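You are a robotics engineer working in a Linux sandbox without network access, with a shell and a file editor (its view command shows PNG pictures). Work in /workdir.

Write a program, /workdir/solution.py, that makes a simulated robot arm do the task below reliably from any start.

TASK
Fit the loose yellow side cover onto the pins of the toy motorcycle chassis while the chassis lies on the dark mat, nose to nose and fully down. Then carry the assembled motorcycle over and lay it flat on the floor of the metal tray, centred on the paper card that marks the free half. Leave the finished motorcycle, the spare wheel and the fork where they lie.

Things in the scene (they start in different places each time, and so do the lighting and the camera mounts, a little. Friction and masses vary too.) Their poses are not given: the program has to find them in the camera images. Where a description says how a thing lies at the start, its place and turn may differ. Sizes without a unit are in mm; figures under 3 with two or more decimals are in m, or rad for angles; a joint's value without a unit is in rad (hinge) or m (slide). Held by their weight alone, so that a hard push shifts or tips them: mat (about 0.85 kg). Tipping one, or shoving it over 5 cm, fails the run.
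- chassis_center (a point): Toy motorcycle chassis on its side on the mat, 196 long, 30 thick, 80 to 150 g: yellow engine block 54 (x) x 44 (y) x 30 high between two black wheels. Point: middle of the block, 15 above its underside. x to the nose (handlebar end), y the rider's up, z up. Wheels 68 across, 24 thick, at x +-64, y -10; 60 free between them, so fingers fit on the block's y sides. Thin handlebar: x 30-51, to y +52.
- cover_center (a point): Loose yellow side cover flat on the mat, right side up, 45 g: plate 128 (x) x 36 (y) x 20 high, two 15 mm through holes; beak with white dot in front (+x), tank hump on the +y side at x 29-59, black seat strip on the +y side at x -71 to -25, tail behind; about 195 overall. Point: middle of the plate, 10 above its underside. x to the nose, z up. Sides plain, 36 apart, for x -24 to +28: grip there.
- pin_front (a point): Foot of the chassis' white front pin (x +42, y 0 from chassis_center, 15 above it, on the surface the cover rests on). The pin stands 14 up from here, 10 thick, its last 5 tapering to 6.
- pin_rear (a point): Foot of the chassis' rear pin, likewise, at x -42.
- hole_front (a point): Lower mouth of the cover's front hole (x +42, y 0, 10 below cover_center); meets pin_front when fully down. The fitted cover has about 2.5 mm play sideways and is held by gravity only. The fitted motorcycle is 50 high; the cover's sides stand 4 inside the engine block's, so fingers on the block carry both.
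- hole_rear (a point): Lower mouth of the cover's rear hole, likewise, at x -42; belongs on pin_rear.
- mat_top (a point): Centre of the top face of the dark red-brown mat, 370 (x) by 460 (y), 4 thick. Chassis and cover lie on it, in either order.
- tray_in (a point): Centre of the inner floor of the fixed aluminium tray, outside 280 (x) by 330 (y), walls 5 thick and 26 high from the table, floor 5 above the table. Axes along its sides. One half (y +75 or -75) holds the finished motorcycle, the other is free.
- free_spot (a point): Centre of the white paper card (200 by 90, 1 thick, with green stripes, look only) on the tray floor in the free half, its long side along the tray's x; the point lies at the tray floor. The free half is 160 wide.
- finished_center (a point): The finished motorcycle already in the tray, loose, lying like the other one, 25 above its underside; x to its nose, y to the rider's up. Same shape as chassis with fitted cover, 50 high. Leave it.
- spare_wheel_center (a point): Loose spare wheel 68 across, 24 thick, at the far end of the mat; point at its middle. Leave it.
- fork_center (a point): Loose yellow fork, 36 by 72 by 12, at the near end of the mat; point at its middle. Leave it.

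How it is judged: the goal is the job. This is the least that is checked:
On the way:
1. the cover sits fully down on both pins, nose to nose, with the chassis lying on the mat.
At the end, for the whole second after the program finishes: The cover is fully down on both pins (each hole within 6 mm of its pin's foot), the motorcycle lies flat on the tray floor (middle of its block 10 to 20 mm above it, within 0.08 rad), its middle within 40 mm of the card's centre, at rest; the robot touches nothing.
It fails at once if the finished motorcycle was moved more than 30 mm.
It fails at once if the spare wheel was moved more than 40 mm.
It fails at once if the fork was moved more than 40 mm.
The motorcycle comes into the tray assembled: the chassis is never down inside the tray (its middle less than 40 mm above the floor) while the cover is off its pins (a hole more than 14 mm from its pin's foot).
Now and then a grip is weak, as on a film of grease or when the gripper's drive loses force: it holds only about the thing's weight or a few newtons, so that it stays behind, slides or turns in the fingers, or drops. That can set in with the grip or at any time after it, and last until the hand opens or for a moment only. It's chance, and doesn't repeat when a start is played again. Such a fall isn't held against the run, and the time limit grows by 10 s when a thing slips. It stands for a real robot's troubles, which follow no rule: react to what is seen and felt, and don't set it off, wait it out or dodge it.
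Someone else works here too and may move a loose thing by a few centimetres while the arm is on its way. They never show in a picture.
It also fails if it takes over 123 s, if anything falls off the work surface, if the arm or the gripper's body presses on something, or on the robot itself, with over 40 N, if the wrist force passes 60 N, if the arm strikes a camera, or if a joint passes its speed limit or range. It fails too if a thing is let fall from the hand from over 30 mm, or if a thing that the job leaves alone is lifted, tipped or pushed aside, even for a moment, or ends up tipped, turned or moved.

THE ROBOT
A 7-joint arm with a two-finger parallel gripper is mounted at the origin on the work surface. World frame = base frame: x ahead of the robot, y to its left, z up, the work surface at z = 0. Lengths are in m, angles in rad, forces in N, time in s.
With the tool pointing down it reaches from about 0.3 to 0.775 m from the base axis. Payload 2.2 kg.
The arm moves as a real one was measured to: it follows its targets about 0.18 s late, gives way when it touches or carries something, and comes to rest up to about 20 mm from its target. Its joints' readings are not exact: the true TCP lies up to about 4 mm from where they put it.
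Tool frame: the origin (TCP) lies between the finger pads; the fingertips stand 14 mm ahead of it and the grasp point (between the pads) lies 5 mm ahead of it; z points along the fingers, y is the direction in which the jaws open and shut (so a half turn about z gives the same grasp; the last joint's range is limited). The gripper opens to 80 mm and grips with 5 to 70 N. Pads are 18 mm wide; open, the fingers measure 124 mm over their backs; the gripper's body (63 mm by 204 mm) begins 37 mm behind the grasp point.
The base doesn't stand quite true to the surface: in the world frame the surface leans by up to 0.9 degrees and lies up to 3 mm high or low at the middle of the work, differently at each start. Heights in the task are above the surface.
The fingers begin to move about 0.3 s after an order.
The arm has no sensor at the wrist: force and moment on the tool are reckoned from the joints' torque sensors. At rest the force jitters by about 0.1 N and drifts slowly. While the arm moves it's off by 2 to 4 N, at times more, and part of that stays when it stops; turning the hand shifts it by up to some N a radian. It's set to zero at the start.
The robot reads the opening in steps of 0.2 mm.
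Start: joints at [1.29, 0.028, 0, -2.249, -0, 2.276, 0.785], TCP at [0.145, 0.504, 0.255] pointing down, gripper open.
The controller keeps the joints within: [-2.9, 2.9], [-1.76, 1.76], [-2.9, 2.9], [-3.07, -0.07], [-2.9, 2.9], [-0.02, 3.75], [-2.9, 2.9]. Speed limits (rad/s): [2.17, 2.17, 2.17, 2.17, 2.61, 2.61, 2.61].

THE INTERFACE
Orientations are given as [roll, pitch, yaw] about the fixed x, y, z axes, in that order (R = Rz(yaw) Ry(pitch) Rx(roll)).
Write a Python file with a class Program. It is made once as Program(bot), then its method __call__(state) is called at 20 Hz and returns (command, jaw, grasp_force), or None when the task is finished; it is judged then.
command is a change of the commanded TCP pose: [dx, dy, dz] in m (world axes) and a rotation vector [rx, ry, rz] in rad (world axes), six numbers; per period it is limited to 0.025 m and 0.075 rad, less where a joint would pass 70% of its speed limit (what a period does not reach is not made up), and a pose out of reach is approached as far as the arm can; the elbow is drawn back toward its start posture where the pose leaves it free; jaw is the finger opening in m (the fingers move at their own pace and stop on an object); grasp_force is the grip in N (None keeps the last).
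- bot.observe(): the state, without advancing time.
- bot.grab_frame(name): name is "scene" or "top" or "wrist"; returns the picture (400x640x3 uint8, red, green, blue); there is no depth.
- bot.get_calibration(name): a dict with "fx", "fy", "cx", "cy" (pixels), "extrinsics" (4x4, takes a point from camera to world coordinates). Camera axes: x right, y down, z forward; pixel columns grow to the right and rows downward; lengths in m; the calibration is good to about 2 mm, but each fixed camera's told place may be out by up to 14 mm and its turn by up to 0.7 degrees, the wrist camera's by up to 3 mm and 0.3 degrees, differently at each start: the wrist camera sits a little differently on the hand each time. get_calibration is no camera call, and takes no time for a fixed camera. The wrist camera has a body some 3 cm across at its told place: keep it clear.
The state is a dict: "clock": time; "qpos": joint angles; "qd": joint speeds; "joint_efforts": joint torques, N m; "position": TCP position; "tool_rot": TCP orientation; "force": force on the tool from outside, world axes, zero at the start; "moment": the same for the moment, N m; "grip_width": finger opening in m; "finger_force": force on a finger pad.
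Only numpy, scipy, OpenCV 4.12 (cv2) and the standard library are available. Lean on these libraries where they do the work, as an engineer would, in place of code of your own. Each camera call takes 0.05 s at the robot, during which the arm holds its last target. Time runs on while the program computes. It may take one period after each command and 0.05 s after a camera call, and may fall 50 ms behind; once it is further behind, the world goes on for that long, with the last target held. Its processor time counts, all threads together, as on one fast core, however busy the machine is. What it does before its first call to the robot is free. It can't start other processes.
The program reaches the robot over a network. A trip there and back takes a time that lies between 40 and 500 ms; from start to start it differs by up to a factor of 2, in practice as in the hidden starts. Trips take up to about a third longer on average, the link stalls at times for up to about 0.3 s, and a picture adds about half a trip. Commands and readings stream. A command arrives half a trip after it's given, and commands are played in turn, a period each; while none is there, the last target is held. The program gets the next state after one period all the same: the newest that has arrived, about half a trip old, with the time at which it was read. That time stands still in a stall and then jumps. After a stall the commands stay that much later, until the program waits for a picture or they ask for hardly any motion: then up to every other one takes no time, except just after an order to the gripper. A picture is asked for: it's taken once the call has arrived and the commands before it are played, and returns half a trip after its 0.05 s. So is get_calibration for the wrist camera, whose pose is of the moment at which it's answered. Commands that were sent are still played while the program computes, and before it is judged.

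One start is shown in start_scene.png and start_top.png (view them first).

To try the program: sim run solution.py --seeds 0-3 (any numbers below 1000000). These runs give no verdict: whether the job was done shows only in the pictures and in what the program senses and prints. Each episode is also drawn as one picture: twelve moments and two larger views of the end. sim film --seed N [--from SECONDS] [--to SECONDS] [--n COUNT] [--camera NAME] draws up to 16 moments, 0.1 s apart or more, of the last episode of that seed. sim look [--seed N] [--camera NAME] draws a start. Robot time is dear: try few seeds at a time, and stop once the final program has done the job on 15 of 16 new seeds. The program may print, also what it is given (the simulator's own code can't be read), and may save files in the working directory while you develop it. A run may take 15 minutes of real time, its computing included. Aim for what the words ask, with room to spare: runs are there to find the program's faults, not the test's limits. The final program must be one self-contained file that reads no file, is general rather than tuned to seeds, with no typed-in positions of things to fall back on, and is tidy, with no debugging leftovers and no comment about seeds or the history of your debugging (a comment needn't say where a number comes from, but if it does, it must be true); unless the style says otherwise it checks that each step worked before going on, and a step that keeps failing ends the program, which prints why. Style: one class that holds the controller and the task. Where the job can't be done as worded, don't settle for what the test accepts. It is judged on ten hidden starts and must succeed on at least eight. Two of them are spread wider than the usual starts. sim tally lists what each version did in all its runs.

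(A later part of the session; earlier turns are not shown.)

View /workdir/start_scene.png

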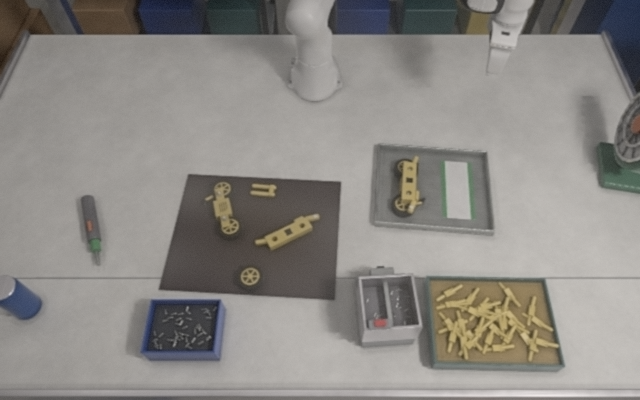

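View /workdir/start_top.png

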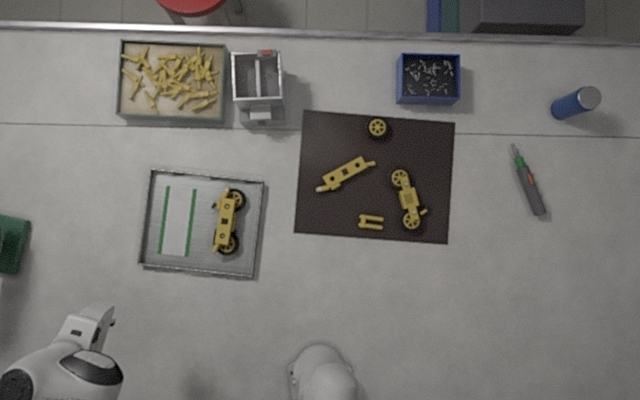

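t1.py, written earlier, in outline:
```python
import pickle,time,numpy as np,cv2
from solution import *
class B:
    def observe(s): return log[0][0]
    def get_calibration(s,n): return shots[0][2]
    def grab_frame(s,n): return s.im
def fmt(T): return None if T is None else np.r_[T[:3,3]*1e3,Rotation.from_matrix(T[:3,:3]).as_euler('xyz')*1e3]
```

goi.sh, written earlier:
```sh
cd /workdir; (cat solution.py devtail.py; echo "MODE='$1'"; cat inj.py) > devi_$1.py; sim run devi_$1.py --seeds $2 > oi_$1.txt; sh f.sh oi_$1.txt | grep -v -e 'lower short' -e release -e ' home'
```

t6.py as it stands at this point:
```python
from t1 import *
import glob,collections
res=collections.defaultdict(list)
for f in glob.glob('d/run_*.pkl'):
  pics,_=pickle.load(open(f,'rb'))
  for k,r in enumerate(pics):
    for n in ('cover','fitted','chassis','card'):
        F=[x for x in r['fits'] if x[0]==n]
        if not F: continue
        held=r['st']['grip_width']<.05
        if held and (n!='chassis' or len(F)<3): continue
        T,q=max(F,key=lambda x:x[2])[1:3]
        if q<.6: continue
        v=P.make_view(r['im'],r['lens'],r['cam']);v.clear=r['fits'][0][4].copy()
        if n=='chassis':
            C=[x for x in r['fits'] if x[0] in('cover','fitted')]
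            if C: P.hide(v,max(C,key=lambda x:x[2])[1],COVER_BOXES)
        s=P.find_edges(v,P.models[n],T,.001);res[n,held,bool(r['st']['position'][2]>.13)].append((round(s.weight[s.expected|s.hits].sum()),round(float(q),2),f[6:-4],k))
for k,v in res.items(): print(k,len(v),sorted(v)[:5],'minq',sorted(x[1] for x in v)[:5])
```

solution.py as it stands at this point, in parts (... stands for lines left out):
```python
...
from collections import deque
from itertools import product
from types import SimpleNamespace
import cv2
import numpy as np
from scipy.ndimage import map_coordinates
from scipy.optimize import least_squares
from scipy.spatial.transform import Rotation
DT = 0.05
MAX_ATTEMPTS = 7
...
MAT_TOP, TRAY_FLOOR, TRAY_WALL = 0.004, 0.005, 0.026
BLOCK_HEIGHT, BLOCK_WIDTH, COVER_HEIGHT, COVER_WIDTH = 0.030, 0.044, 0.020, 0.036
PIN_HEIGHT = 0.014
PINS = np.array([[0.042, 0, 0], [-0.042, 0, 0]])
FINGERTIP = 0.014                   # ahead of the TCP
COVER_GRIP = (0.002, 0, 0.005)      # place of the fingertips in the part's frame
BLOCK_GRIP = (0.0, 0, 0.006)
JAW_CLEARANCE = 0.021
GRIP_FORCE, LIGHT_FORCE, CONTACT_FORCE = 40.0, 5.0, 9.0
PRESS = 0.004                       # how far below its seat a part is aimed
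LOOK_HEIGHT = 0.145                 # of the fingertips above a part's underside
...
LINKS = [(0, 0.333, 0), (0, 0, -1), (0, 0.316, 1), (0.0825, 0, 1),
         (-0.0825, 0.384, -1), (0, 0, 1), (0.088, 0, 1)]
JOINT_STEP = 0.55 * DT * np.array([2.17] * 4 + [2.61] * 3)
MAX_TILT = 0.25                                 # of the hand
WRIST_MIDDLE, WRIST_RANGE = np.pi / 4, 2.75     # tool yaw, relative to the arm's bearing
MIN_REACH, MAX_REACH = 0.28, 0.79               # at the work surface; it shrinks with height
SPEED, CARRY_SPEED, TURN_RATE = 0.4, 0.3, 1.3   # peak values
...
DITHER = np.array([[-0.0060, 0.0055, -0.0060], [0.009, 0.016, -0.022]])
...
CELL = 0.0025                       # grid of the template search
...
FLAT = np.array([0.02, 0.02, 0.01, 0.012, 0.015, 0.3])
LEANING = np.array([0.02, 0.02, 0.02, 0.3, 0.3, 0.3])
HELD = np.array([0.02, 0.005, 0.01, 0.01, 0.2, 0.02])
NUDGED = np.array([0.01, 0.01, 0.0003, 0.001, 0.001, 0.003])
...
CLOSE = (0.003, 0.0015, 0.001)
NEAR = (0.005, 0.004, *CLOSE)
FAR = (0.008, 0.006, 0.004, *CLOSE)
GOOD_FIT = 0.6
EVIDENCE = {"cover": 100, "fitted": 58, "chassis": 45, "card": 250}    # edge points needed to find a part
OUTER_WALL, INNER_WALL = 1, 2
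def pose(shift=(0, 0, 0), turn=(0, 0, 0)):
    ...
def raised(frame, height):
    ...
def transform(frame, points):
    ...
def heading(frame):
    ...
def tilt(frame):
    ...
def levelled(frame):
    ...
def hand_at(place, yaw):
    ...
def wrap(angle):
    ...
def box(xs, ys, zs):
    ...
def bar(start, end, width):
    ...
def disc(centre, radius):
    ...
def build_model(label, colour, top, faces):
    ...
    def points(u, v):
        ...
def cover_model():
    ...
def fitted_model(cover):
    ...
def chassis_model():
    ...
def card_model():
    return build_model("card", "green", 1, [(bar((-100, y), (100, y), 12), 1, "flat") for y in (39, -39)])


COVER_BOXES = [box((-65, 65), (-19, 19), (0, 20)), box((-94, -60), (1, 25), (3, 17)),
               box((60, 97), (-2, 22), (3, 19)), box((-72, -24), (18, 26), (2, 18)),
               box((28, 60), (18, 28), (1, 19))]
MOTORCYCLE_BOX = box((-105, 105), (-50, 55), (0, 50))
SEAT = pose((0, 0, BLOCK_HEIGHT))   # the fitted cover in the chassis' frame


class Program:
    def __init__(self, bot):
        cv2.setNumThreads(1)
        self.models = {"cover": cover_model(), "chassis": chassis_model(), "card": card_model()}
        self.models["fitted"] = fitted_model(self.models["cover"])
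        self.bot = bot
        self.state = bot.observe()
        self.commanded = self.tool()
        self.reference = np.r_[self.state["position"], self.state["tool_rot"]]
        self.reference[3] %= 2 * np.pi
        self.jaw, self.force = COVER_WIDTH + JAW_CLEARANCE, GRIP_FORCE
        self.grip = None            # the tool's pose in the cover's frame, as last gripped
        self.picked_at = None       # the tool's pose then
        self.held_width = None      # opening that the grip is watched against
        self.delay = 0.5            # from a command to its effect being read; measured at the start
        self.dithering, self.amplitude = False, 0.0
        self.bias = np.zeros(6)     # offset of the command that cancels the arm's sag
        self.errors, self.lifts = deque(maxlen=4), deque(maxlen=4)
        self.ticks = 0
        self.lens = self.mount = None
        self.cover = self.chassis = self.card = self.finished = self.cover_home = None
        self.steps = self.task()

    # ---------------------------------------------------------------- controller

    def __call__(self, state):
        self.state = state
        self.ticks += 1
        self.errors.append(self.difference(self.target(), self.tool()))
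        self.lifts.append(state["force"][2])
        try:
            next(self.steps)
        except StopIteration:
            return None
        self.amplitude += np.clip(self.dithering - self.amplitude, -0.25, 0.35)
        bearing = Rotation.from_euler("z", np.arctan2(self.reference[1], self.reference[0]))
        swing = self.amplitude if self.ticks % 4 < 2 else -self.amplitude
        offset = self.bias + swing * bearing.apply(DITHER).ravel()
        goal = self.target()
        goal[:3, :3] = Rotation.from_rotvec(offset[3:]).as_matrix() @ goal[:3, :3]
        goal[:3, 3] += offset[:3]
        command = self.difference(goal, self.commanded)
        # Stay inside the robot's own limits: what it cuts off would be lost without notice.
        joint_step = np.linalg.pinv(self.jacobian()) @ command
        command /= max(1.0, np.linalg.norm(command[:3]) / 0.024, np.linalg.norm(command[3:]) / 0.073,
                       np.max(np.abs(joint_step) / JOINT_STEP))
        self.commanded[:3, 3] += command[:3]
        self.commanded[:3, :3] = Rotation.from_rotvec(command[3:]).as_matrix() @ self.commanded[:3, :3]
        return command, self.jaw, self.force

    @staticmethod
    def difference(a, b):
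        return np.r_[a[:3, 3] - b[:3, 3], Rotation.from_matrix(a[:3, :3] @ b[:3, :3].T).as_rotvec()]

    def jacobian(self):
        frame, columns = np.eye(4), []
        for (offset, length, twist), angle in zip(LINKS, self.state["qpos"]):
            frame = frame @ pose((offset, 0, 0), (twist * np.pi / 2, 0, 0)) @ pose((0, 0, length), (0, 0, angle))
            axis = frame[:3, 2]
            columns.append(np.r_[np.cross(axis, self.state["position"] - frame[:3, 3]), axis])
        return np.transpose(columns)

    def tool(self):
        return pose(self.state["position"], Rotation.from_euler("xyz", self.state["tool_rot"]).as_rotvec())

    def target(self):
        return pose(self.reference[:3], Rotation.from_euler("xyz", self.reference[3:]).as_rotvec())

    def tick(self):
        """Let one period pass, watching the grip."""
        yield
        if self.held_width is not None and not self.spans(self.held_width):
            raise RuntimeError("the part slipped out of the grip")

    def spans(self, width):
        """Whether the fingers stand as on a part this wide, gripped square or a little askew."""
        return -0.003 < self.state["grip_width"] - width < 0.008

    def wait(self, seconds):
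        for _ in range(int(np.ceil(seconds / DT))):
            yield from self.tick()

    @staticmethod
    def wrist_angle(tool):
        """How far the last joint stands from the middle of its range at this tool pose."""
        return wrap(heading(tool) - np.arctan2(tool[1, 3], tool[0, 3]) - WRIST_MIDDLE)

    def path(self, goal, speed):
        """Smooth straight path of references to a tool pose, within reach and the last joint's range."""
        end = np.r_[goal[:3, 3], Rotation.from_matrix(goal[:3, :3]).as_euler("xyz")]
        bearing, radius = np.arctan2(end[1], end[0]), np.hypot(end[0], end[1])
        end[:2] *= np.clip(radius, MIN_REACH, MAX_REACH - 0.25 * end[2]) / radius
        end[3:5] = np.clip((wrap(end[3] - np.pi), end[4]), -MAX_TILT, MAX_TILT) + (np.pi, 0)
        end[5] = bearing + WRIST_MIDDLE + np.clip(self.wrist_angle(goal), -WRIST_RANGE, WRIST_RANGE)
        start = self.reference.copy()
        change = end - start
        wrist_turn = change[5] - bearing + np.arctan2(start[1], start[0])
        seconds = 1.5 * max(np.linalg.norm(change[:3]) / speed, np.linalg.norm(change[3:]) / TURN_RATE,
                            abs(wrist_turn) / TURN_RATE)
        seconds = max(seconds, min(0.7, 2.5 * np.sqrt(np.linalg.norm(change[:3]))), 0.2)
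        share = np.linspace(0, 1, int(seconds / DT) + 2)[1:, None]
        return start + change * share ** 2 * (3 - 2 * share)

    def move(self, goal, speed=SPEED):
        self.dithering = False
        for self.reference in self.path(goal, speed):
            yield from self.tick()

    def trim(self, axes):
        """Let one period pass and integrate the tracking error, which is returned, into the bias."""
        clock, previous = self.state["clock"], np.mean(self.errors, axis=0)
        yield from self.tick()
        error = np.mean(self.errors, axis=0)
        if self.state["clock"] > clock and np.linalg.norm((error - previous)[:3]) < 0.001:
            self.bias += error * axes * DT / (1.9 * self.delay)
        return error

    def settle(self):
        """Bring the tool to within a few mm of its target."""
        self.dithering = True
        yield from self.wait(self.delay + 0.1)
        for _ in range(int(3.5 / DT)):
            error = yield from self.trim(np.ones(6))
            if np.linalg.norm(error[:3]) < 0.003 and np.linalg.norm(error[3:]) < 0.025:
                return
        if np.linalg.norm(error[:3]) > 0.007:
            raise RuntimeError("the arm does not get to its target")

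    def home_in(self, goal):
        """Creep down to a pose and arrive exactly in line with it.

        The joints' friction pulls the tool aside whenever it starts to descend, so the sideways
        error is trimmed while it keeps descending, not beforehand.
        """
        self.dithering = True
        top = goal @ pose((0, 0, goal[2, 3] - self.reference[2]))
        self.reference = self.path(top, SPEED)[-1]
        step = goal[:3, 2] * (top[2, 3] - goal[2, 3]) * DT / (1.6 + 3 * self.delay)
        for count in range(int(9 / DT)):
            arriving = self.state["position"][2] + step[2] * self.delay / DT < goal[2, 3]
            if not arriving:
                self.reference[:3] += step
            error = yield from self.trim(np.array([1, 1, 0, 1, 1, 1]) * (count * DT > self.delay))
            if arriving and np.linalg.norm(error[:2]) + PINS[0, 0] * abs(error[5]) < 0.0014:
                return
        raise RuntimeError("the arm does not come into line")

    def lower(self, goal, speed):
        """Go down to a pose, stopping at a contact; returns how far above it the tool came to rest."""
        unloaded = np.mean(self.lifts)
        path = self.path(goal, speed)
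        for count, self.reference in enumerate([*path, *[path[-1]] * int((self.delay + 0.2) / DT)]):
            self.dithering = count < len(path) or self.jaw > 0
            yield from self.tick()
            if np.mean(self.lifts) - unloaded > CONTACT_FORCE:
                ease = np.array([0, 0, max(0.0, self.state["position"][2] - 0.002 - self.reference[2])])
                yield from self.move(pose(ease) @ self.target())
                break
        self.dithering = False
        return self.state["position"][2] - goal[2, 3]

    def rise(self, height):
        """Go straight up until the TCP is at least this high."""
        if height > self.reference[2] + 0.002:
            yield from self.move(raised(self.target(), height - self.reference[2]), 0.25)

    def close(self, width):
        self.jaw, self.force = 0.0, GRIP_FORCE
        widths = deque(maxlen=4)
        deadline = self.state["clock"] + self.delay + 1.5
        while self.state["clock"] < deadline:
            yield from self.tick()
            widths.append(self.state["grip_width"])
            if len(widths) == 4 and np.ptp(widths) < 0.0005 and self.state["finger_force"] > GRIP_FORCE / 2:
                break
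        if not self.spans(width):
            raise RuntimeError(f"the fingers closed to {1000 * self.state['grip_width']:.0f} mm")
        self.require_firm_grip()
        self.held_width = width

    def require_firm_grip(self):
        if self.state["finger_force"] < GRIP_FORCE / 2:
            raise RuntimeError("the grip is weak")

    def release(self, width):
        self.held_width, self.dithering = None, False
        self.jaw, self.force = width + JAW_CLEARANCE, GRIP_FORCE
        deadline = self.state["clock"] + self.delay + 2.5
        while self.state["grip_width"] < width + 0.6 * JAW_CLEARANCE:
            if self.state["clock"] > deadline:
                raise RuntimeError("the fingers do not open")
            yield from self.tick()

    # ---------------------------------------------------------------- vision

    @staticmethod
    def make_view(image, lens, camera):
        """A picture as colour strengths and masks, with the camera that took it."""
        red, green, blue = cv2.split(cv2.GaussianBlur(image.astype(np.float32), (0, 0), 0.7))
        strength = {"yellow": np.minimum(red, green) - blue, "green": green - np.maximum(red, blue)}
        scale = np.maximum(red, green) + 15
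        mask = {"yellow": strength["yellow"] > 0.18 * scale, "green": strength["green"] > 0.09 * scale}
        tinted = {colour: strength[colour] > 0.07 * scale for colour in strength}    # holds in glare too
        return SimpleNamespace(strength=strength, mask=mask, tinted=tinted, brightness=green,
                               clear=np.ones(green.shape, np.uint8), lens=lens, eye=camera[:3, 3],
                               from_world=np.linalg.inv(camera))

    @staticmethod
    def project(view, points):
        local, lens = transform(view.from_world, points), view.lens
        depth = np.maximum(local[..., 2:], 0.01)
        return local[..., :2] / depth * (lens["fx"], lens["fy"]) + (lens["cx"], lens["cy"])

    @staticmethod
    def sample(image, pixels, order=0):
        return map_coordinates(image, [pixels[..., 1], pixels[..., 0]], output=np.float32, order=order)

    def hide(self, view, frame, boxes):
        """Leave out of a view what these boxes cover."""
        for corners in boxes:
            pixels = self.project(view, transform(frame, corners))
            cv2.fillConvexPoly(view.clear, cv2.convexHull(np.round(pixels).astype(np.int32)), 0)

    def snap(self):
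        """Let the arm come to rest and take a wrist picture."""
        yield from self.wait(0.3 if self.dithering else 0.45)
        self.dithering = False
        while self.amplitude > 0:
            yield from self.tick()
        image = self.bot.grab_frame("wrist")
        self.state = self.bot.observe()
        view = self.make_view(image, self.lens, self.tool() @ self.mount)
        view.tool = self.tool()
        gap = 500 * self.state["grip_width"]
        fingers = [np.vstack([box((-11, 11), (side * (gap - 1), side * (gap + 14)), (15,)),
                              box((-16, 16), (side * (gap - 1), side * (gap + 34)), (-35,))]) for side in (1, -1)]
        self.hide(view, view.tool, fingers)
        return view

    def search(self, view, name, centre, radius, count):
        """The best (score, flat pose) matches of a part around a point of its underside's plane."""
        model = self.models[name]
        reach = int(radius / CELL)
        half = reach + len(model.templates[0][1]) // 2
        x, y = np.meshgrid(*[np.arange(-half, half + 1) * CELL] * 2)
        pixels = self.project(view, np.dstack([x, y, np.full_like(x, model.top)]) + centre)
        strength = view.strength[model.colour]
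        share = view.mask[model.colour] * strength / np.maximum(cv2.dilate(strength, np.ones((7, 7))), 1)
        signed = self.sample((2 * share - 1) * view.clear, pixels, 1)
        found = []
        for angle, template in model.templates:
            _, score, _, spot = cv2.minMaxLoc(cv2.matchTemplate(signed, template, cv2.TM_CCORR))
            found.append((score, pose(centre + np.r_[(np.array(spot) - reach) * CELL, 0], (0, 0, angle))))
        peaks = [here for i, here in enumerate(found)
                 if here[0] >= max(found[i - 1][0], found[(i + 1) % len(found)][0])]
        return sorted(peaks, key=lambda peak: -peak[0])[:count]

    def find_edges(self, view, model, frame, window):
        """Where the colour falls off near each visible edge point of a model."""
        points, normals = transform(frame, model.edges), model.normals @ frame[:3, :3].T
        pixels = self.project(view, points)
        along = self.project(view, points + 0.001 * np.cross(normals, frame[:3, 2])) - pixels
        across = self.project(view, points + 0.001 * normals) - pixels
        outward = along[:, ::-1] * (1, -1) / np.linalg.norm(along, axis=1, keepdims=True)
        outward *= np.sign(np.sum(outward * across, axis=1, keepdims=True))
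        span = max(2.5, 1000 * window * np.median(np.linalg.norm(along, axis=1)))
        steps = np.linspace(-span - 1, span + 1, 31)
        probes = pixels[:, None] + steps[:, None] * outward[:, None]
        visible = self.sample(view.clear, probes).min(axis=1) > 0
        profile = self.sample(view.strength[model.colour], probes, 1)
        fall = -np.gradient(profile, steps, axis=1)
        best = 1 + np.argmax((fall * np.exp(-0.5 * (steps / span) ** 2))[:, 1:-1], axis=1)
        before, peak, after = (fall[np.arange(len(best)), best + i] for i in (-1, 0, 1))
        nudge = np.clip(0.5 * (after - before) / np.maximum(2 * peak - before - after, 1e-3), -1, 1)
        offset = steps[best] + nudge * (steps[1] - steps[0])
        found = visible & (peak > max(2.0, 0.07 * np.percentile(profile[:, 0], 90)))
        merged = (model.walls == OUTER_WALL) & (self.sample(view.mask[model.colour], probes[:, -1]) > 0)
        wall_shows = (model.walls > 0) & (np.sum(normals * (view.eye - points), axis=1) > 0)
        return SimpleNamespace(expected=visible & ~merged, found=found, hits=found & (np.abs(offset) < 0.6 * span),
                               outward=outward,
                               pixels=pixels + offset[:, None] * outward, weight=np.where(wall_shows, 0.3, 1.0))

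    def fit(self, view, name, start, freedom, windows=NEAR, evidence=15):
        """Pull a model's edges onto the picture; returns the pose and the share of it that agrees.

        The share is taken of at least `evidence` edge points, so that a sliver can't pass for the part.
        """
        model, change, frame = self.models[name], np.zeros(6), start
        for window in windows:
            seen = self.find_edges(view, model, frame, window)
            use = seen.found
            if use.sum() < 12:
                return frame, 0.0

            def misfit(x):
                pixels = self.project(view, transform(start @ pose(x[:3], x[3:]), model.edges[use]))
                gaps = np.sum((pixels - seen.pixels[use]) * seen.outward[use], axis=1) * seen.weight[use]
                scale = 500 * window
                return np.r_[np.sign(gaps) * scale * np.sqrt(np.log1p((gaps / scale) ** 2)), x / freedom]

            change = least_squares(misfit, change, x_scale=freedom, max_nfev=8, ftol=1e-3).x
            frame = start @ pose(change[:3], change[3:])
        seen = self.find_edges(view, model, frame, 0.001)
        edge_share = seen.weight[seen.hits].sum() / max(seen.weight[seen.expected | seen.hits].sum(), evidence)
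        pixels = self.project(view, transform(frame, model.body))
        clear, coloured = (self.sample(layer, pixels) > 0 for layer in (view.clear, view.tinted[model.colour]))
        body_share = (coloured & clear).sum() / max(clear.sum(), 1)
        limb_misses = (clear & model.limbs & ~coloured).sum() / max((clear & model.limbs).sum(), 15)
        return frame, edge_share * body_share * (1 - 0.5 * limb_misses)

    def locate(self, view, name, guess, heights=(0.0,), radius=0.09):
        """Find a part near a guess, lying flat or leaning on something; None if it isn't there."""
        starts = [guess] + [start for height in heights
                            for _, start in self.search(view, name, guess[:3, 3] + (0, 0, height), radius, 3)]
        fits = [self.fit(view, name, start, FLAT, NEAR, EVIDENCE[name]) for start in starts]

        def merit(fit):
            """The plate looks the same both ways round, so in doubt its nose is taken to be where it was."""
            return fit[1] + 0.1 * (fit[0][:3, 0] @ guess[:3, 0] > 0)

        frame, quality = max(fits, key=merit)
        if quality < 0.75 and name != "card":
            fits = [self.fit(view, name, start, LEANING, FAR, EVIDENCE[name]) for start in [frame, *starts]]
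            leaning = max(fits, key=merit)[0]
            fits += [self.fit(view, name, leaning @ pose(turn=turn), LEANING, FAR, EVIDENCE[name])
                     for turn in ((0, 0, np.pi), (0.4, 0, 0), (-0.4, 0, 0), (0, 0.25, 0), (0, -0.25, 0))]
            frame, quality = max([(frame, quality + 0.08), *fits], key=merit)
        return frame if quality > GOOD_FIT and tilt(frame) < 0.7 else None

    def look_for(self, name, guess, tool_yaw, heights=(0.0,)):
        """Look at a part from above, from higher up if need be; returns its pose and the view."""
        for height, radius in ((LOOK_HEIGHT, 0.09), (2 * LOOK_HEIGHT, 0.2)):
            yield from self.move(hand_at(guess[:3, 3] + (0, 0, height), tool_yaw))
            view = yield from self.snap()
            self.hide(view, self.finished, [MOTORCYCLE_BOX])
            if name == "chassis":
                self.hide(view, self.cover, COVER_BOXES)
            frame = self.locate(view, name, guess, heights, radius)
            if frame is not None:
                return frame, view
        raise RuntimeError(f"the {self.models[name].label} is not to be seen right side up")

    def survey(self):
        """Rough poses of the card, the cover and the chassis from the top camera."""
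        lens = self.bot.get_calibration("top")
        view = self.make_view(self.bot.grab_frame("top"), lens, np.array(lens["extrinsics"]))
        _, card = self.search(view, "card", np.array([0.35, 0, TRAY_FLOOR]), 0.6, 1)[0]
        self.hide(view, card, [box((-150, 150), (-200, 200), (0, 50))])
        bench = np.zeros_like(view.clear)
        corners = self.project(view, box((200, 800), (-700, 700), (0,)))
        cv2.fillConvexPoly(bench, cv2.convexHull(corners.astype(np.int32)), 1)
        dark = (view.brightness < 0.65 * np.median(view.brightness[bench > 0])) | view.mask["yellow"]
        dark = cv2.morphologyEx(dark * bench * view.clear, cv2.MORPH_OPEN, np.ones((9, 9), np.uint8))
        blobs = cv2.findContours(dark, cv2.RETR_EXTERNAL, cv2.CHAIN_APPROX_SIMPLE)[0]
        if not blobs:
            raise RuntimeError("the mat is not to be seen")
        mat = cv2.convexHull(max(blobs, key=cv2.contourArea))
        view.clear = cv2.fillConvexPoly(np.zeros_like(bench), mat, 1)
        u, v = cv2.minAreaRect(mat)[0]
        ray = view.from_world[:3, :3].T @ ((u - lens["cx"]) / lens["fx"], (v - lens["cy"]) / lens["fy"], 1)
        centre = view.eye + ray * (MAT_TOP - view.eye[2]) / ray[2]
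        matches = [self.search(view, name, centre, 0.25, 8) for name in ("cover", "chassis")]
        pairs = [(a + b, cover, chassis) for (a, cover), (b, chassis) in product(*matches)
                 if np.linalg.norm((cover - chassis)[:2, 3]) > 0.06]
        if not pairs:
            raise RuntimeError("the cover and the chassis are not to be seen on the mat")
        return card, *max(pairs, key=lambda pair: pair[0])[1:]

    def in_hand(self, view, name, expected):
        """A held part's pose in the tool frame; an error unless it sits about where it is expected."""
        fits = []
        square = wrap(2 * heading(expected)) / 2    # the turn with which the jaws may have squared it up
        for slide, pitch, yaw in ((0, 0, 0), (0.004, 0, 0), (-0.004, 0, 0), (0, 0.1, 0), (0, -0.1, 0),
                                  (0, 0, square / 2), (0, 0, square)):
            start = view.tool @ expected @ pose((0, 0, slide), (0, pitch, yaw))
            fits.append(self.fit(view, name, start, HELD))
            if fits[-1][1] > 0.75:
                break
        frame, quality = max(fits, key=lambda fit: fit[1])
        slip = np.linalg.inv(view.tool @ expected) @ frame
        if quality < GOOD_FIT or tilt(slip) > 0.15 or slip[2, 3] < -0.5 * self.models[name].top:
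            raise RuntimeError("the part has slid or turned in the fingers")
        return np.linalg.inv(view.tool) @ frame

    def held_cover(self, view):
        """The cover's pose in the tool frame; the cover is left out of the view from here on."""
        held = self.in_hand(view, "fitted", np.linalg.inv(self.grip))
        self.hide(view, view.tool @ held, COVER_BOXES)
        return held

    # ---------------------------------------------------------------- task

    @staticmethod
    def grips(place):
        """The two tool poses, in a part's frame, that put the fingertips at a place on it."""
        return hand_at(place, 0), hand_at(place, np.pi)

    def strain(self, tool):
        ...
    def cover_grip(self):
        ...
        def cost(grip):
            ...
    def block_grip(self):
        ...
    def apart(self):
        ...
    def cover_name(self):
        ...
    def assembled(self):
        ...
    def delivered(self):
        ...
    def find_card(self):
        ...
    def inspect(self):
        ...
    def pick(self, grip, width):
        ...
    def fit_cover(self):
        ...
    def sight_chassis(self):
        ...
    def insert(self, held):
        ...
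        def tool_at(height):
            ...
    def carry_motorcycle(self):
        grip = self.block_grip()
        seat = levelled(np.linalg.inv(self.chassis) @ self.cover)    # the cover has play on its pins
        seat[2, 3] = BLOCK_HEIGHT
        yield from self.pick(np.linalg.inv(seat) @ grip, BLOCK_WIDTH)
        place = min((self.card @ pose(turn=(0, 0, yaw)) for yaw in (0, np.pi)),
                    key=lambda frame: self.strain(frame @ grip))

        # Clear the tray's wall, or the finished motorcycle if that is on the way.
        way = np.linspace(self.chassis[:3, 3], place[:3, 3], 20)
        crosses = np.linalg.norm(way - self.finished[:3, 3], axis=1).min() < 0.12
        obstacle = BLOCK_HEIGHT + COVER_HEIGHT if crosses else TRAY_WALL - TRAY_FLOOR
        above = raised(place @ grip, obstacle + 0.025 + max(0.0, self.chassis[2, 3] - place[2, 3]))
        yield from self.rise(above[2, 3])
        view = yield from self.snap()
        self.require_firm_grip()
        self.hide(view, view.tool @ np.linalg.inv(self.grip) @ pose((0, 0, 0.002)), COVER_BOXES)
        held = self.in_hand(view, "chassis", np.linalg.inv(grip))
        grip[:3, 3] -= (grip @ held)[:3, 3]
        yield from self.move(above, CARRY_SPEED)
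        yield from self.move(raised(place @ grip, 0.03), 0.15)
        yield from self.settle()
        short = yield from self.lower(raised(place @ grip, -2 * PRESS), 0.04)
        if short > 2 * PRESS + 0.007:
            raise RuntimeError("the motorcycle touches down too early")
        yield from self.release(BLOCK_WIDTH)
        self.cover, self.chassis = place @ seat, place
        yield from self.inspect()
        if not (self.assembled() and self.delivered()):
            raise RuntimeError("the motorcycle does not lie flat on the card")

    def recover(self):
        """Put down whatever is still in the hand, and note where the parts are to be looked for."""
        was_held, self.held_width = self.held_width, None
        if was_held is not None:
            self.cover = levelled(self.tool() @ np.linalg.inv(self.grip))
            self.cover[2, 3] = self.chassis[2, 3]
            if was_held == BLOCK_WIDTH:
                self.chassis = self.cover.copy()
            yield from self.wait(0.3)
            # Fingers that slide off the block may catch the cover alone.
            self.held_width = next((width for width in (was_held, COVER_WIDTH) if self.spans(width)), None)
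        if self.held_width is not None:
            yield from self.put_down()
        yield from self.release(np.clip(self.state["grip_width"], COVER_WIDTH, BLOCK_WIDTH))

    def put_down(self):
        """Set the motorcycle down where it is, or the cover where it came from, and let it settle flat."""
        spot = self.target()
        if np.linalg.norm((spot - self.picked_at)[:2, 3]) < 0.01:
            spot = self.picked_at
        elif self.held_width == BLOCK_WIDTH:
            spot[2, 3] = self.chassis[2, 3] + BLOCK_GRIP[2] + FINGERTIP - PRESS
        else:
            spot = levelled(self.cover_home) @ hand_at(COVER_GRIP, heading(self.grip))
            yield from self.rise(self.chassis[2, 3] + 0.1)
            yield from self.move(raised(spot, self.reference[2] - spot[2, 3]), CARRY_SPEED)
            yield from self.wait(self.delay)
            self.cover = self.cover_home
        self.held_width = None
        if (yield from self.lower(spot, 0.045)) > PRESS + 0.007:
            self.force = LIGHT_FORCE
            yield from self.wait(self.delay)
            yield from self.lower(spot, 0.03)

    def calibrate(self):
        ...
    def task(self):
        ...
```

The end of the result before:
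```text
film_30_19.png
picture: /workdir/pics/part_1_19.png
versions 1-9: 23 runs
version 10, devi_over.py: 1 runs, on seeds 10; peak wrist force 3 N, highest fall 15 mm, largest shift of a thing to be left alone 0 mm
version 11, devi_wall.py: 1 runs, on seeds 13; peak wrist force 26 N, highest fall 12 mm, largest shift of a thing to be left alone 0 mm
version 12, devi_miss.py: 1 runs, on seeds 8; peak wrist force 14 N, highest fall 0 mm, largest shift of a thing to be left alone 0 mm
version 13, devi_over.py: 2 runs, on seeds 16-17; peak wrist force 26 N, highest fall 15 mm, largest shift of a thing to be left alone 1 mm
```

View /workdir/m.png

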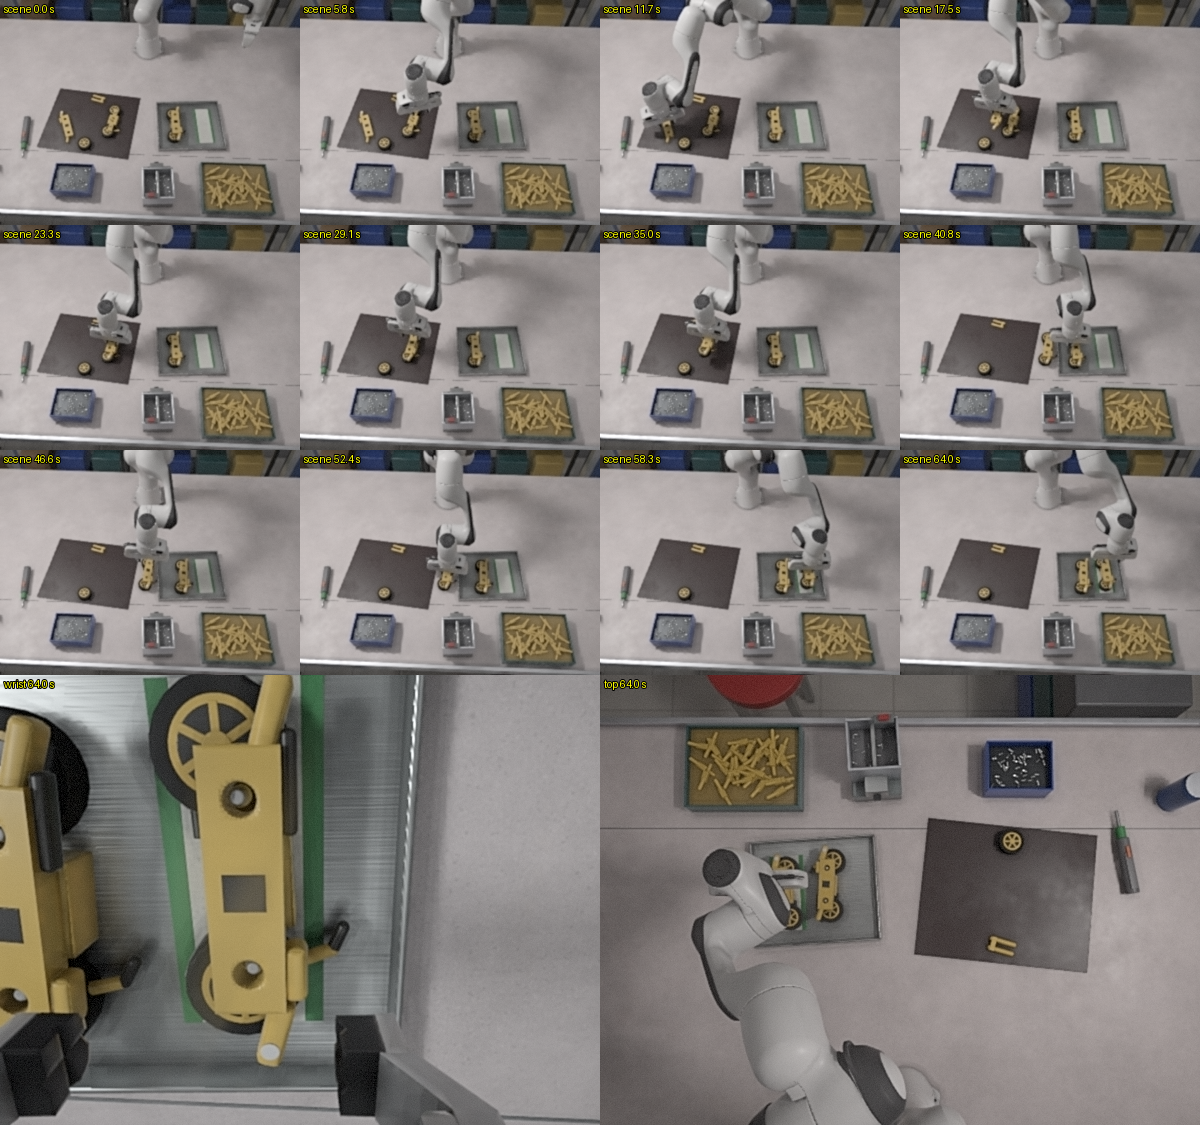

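```bash
cd /workdir; python3 - <<'E'
s=open('solution.py').read()
def R(a,b):
    global s
    assert a in s,a
    s=s.replace(a,b)
def B(a,b,new):
    global s
    i=s.index(a);j=s.index(b,i);s=s[:i]+new+s[j:]
R('''        self.hide(view, view.tool @ np.linalg.inv(self.grip) @ pose((0, 0, 0.002)), COVER_BOXES)
        held = self.in_hand(view, "chassis", np.linalg.inv(grip))
        grip[:3, 3] -= (grip @ held)[:3, 3]
''','''        grip[:3, 3] -= (grip @ self.held_motorcycle(view, seat))[:3, 3]
''')
R('''    # ---------------------------------------------------------------- task
''','''    def held_motorcycle(self, view, seat):
        """The chassis' pose in the tool frame, by its wheel or, if too little of that shows, by the cover."""
        cover, clear = np.linalg.inv(self.grip), view.clear.copy()
        self.hide(view, view.tool @ cover @ pose((0, 0, 0.002)), COVER_BOXES)
        try:
            return self.in_hand(view, "chassis", cover @ np.linalg.inv(seat))
        except RuntimeError:
            view.clear = clear
            return self.in_hand(view, "fitted", cover) @ np.linalg.inv(seat)

    # ---------------------------------------------------------------- task
''')
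R('''        return SimpleNamespace(expected=visible & ~merged, found=found, hits=found & (np.abs(offset) < 0.6 * span),
                               outward=outward,
                               pixels=pixels + offset[:, None] * outward, weight=np.where(wall_shows, 0.3, 1.0))''','''        return SimpleNamespace(pixels=pixels + offset[:, None] * outward, outward=outward, found=found,
                               hits=found & (np.abs(offset) < 0.6 * span), expected=visible & ~merged,
                               weight=np.where(wall_shows, 0.3, 1.0))''')
B("    def put_down(self):","        self.held_width = None\n        if (yield",'''    def put_down(self):
        """Set the part down on a place known to be free: where it was picked up, the card, or its home."""
        whole = self.held_width == BLOCK_WIDTH
        away = np.linalg.norm((self.target() - self.picked_at)[:2, 3]) > 0.01
        spot = self.picked_at
        if whole and np.linalg.norm((self.target() - self.card)[:2, 3]) < 0.02:
            spot = self.target()
            spot[2, 3] = self.card[2, 3] + BLOCK_GRIP[2] + FINGERTIP - PRESS
        elif away:
            if not whole:
                spot = levelled(self.cover_home) @ hand_at(COVER_GRIP, heading(self.grip))
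            yield from self.rise(self.chassis[2, 3] + 0.1)
            yield from self.move(raised(spot, self.reference[2] - spot[2, 3]), CARRY_SPEED)
            yield from self.wait(self.delay)
            self.note_parts_below(whole)
''')
R('''            self.cover = levelled(self.tool() @ np.linalg.inv(self.grip))
            self.cover[2, 3] = self.chassis[2, 3]
            if was_held == BLOCK_WIDTH:
                self.chassis = self.cover.copy()
''','''            self.note_parts_below(was_held == BLOCK_WIDTH)
''')
R('''    def put_down(self):''','''    def note_parts_below(self, whole):
        """Take the cover, or the whole motorcycle, to be under the hand."""
        self.cover = levelled(self.tool() @ np.linalg.inv(self.grip))
        self.cover[2, 3] = self.chassis[2, 3]
        if whole:
            self.chassis = self.cover.copy()

    def put_down(self):''')
open('solution.py','w').write(s)
E
cat > t7.py <<'E'
from t1 import *
import glob
for f in sorted(glob.glob('d/run_*.pkl')):
  pics,_=pickle.load(open(f,'rb'))
  for k,r in enumerate(pics):
    if not(.042<r['st']['grip_width']<.046 and r['fits'] and r['fits'][0][0]=='chassis'): continue
    v=P.make_view(r['im'],r['lens'],r['cam']);P.state=r['st'];v.tool=P.tool();gap=22
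    P.hide(v,P.tool(),[np.vstack([box((-11, 11), (side * (gap - 1), side * (gap + 14)), (15,)),box((-16, 16), (side * (gap - 1), side * (gap + 34)), (-35,))]) for side in (1, -1)])
    e=np.linalg.inv(v.tool)@r['fits'][0][3]
    try: h=fmt(np.linalg.inv(e@SEAT)@P.in_hand(v,'fitted',e@SEAT))
    except RuntimeError: h=None
    print(f[6:-4],k,'tail' if e[0,0]<0 else 'nose','wheel q %.2f'%max(x[2] for x in r['fits']),'cover',h)
E
OMP_NUM_THREADS=1 python3 t7.py
```

```text
0.20241332054138184 {'cover': 208, 'chassis': 483, 'card': 418, 'fitted': 139}
1164 8 tail wheel q 0.00 cover [ -0.9  -0.7  -1.6  -3.7 -16.   18. ]
1164 11 tail wheel q 1.00 cover [-1.5 -1.2 -2.1 -2.2  1.4  9.9]
1225 8 tail wheel q 0.84 cover [  0.7   0.   -1.9  -5.3 -49.8  25.1]
1653 8 nose wheel q 0.98 cover None
1653 11 nose wheel q 0.93 cover None
2219 10 nose wheel q 0.89 cover [-1.1 -0.8  3.7 -0.3 78.9  3.6]
2730 10 tail wheel q 0.88 cover [ 1.   0.7 -2.7 -1.9 -1.4  8.3]
3526 10 tail wheel q 0.88 cover [ -0.9   1.8  -5.3   0.1 -13.1   1.7]
3629 8 nose wheel q 0.94 cover None
3698 8 tail wheel q 0.88 cover [  0.2  -3.   -3.7  -2.8 -29.2  16.2]
3698 11 tail wheel q 0.93 cover [  0.6  -1.1  -3.2  -4.  -24.4  15.1]
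3926 14 tail wheel q 0.88 cover [ -0.7   0.5  -3.4  -0.6 -10.7   4.3]
4533 8 nose wheel q 0.88 cover None
4533 11 nose wheel q 0.91 cover None
5643 8 tail wheel q 0.88 cover [-0.2  0.4 -2.6 -0.6  1.2  6.7]
5755 8 tail wheel q 0.91 cover [ 0.5 -3.  -1.   0.9  5.8  2.3]
601 8 nose wheel q 0.94 cover None
6203 8 tail wheel q 0.88 cover [-1.  -0.2 -1.1 -1.5 -4.9  8.2]
8233 8 nose wheel q 0.93 cover None
8233 11 nose wheel q 0.88 cover None
8418 8 nose wheel q 0.98 cover [-0.5 -1.5 -0.9 -0.7  0.6  0.4]
8664 8 nose wheel q 0.94 cover None
9230 12 nose wheel q 0.99 cover None
9333 8 nose wheel q 0.91 cover None
over16 16 tail wheel q 0.96 cover None
```

```bash
cd /workdir; sh goi.sh bike 19 | grep -v ' pic '; sim run solution.py --seeds 200-207 | grep -v drawn; sim run solution.py --seeds 208-215 | grep -v drawn; sim tally | tail -3
python3 - <<'E'
import cv2,glob,numpy as np
a=[]
for s in range(200,216):
    im=cv2.imread(glob.glob(f'pics/film_*_{s}.png')[0]);w=cv2.resize(im[675:,:600],(440,330));cv2.putText(w,str(s),(380,20),0,.7,(0,255,255),2);a.append(w)
cv2.imwrite('m.png',np.vstack([np.hstack(a[i:i+4]) for i in range(0,16,4)]))
E
```

View /workdir/m.png

```text
seed 19: ran (70.47 s, 2.59 s of it while the program computed)
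  peaks (forces smoothed over 0.04 s; joint_speed as a share of its limit): {'wrist_N': 9.32, 'joint_speed': 0.41}
  printed:
    29.3 assembled True [-0.3 -2.2 -0.5 -0.3 -2.8 -0. ]
    38.3 INJECT bike
    Setback at 39 s: the part slipped out of the grip.
    40.7 assembled True [-0.8 -0.3  0.5 -0.7 -0.5  2. ]
    Setback at 48 s: the grip is weak.
    51.8 assembled True [-1.  -0.1  0.9 -1.  -0.4  2. ]
    68.8 assembled True [-1.3  0.2  0.4 -1.3 -0.2  1.4]
    68.8 delivered True [  1.5  -2.9  -1.3   8.1   6.2 -11.4]
    Done: the assembled motorcycle lies on the card.
    tag 3698 delay 0.49
1 run
seed 200: ran (80.13 s, 2.92 s of it while the program computed)
  peaks (forces smoothed over 0.04 s; joint_speed as a share of its limit): {'wrist_N': 7.97, 'joint_speed': 0.35}
  printed:
    Setback at 15 s: the grip is weak.
    Setback at 25 s: the grip is weak.
    Setback at 36 s: the grip is weak.
    Done: the assembled motorcycle lies on the card.
seed 201: ran (83.93 s, 3.11 s of it while the program computed)
  peaks (forces smoothed over 0.04 s; joint_speed as a share of its limit): {'wrist_N': 5.98, 'joint_speed': 0.34}
  printed:
    Setback at 15 s: the grip is weak.
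    Setback at 26 s: the grip is weak.
    Setback at 58 s: the grip is weak.
    Done: the assembled motorcycle lies on the card.
seed 202: ran (45.4 s, 1.65 s of it while the program computed)
  peaks (forces smoothed over 0.04 s; joint_speed as a share of its limit): {'wrist_N': 8.4, 'joint_speed': 0.27}
  printed:
    Done: the assembled motorcycle lies on the card.
seed 203: ran (47.98 s, 1.82 s of it while the program computed)
  peaks (forces smoothed over 0.04 s; joint_speed as a share of its limit): {'wrist_N': 7.4, 'joint_speed': 0.43}
  printed:
    Done: the assembled motorcycle lies on the card.
seed 204: ran (66.57 s, 2.51 s of it while the program computed)
  peaks (forces smoothed over 0.04 s; joint_speed as a share of its limit): {'wrist_N': 9.19, 'joint_speed': 0.42}
  printed:
    Setback at 32 s: the grip is weak.
    Setback at 42 s: the grip is weak.
    Done: the assembled motorcycle lies on the card.
seed 205: ran (67.2 s, 2.43 s of it while the program computed)
  peaks (forces smoothed over 0.04 s; joint_speed as a share of its limit): {'wrist_N': 5.97, 'joint_speed': 0.36}
  printed:
    Setback at 14 s: the grip is weak.
    Setback at 24 s: the grip is weak.
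    Done: the assembled motorcycle lies on the card.
seed 206: ran (54.43 s, 1.7 s of it while the program computed)
  peaks (forces smoothed over 0.04 s; joint_speed as a share of its limit): {'wrist_N': 8.35, 'joint_speed': 0.49}
  printed:
    Done: the assembled motorcycle lies on the card.
seed 207: ran (56.0 s, 2.12 s of it while the program computed)
  peaks (forces smoothed over 0.04 s; joint_speed as a share of its limit): {'wrist_N': 6.04, 'joint_speed': 0.46}
  printed:
    Setback at 13 s: the grip is weak.
    Done: the assembled motorcycle lies on the card.
8 run
seed 208: ran (58.97 s, 2.27 s of it while the program computed)
  peaks (forces smoothed over 0.04 s; joint_speed as a share of its limit): {'wrist_N': 9.3, 'joint_speed': 0.47}
  printed:
    Setback at 34 s: the grip is weak.
    Done: the assembled motorcycle lies on the card.
seed 209: ran (48.98 s, 1.68 s of it while the program computed)
  peaks (forces smoothed over 0.04 s; joint_speed as a share of its limit): {'wrist_N': 6.13, 'joint_speed': 0.47}
  printed:
    Done: the assembled motorcycle lies on the card.
seed 210: ran (47.84 s, 1.74 s of it while the program computed)
  peaks (forces smoothed over 0.04 s; joint_speed as a share of its limit): {'wrist_N': 8.6, 'joint_speed': 0.4}
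  printed:
    Done: the assembled motorcycle lies on the card.
seed 211: ran (48.83 s, 1.69 s of it while the program computed)
  peaks (forces smoothed over 0.04 s; joint_speed as a share of its limit): {'wrist_N': 6.66, 'joint_speed': 0.36}
  printed:
    Done: the assembled motorcycle lies on the card.
seed 212: ran (49.98 s, 1.66 s of it while the program computed)
  peaks (forces smoothed over 0.04 s; joint_speed as a share of its limit): {'wrist_N': 7.83, 'joint_speed': 0.48}
  printed:
    Done: the assembled motorcycle lies on the card.
seed 213: ran (58.21 s, 2.02 s of it while the program computed)
  peaks (forces smoothed over 0.04 s; joint_speed as a share of its limit): {'wrist_N': 4.93, 'joint_speed': 0.45}
  printed:
    Setback at 13 s: the grip is weak.
    Done: the assembled motorcycle lies on the card.
seed 214: ran (45.69 s, 1.68 s of it while the program computed)
  peaks (forces smoothed over 0.04 s; joint_speed as a share of its limit): {'wrist_N': 8.91, 'joint_speed': 0.46}
  printed:
    Done: the assembled motorcycle lies on the card.
seed 215: ran (49.74 s, 1.69 s of it while the program computed)
  peaks (forces smoothed over 0.04 s; joint_speed as a share of its limit): {'wrist_N': 10.55, 'joint_speed': 0.42}
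  printed:
    Done: the assembled motorcycle lies on the card.
8 run
version 21, solution.py: 16 runs, on seeds 100-115; peak wrist force 9 N, highest fall 11 mm, largest shift of a thing to be left alone 0 mm
version 22, devi_bike.py: 1 runs, on seeds 19; peak wrist force 9 N, highest fall 48 mm, largest shift of a thing to be left alone 0 mm
version 23, solution.py as it stands: 16 runs, on seeds 200-215; peak wrist force 11 N, highest fall 1 mm, largest shift of a thing to be left alone 0 mm
```

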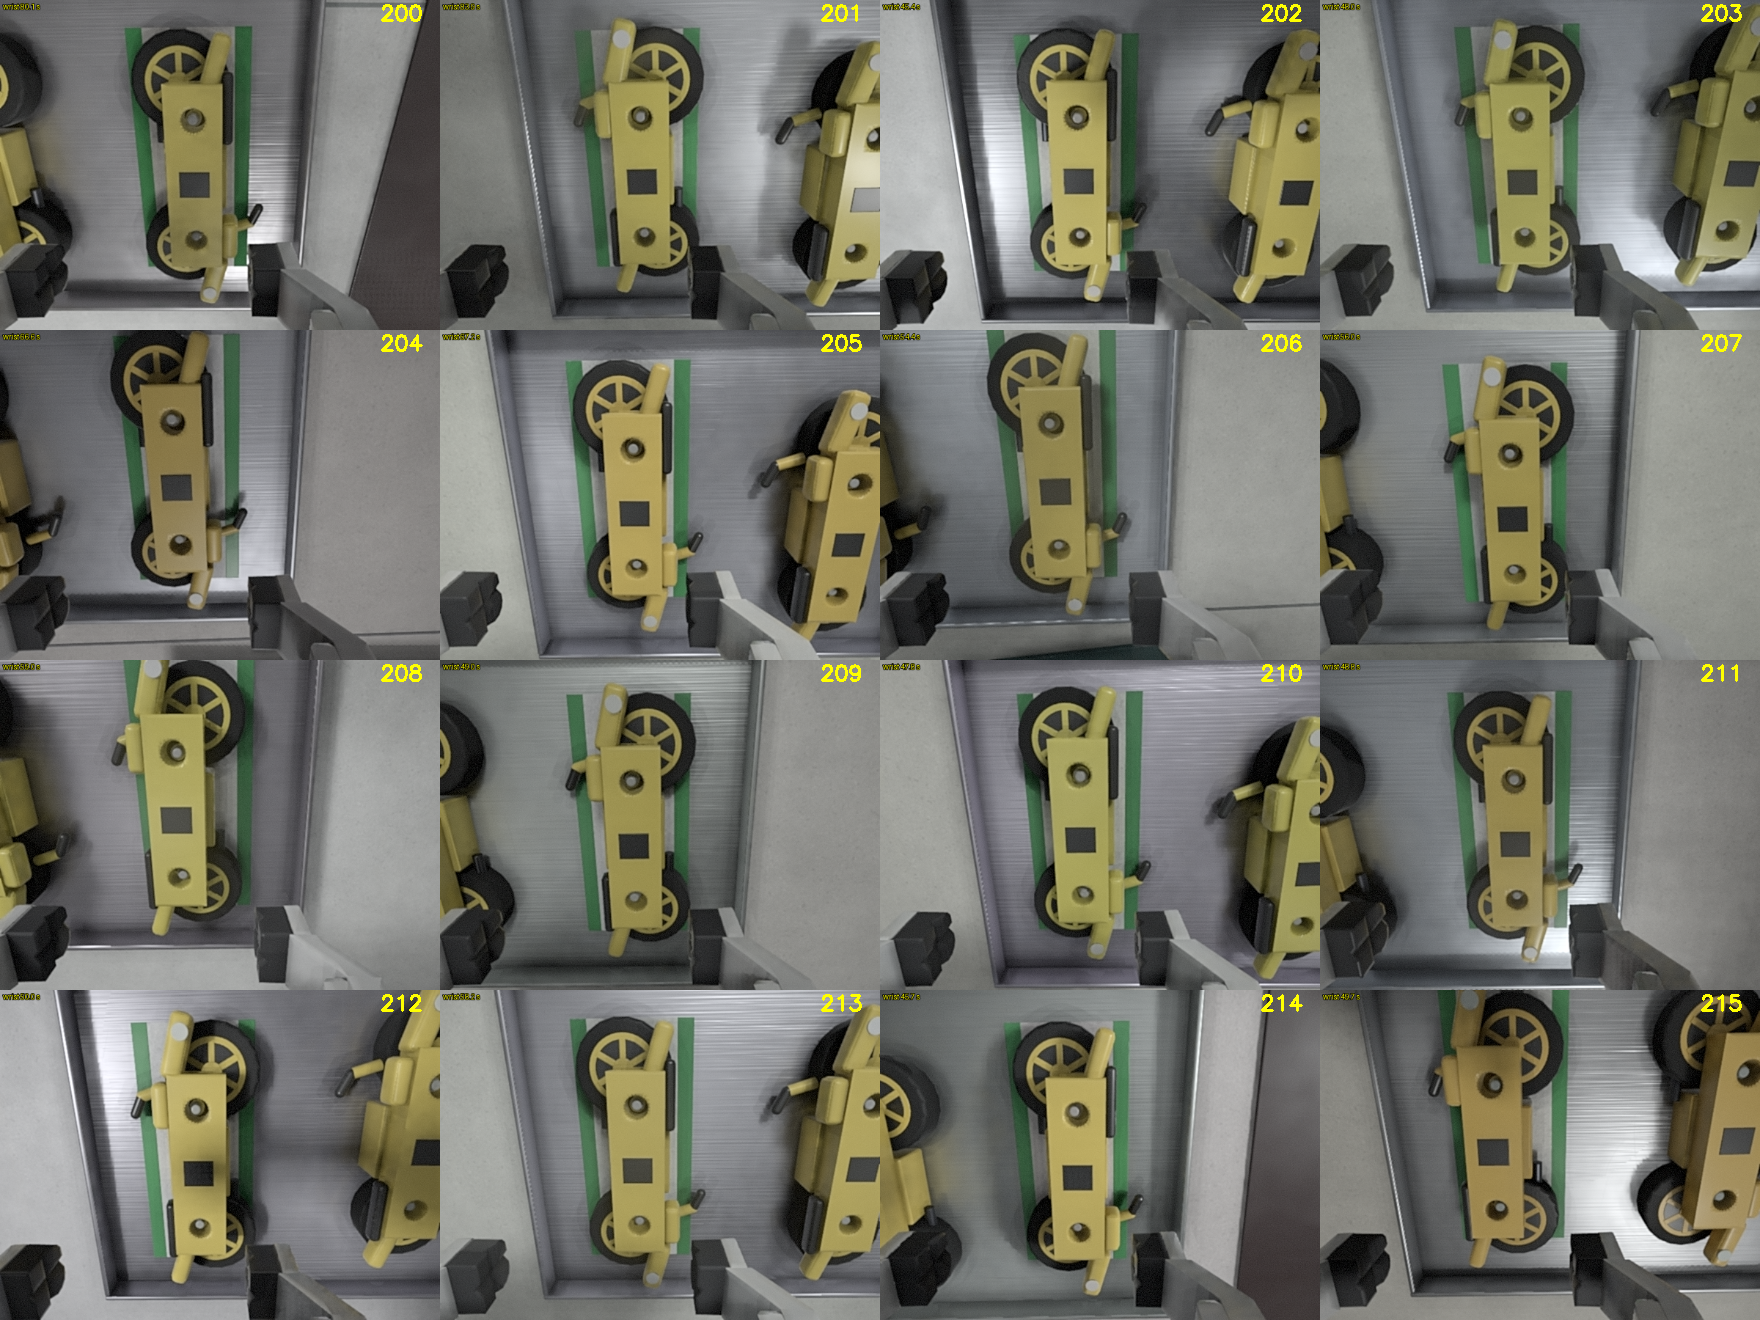

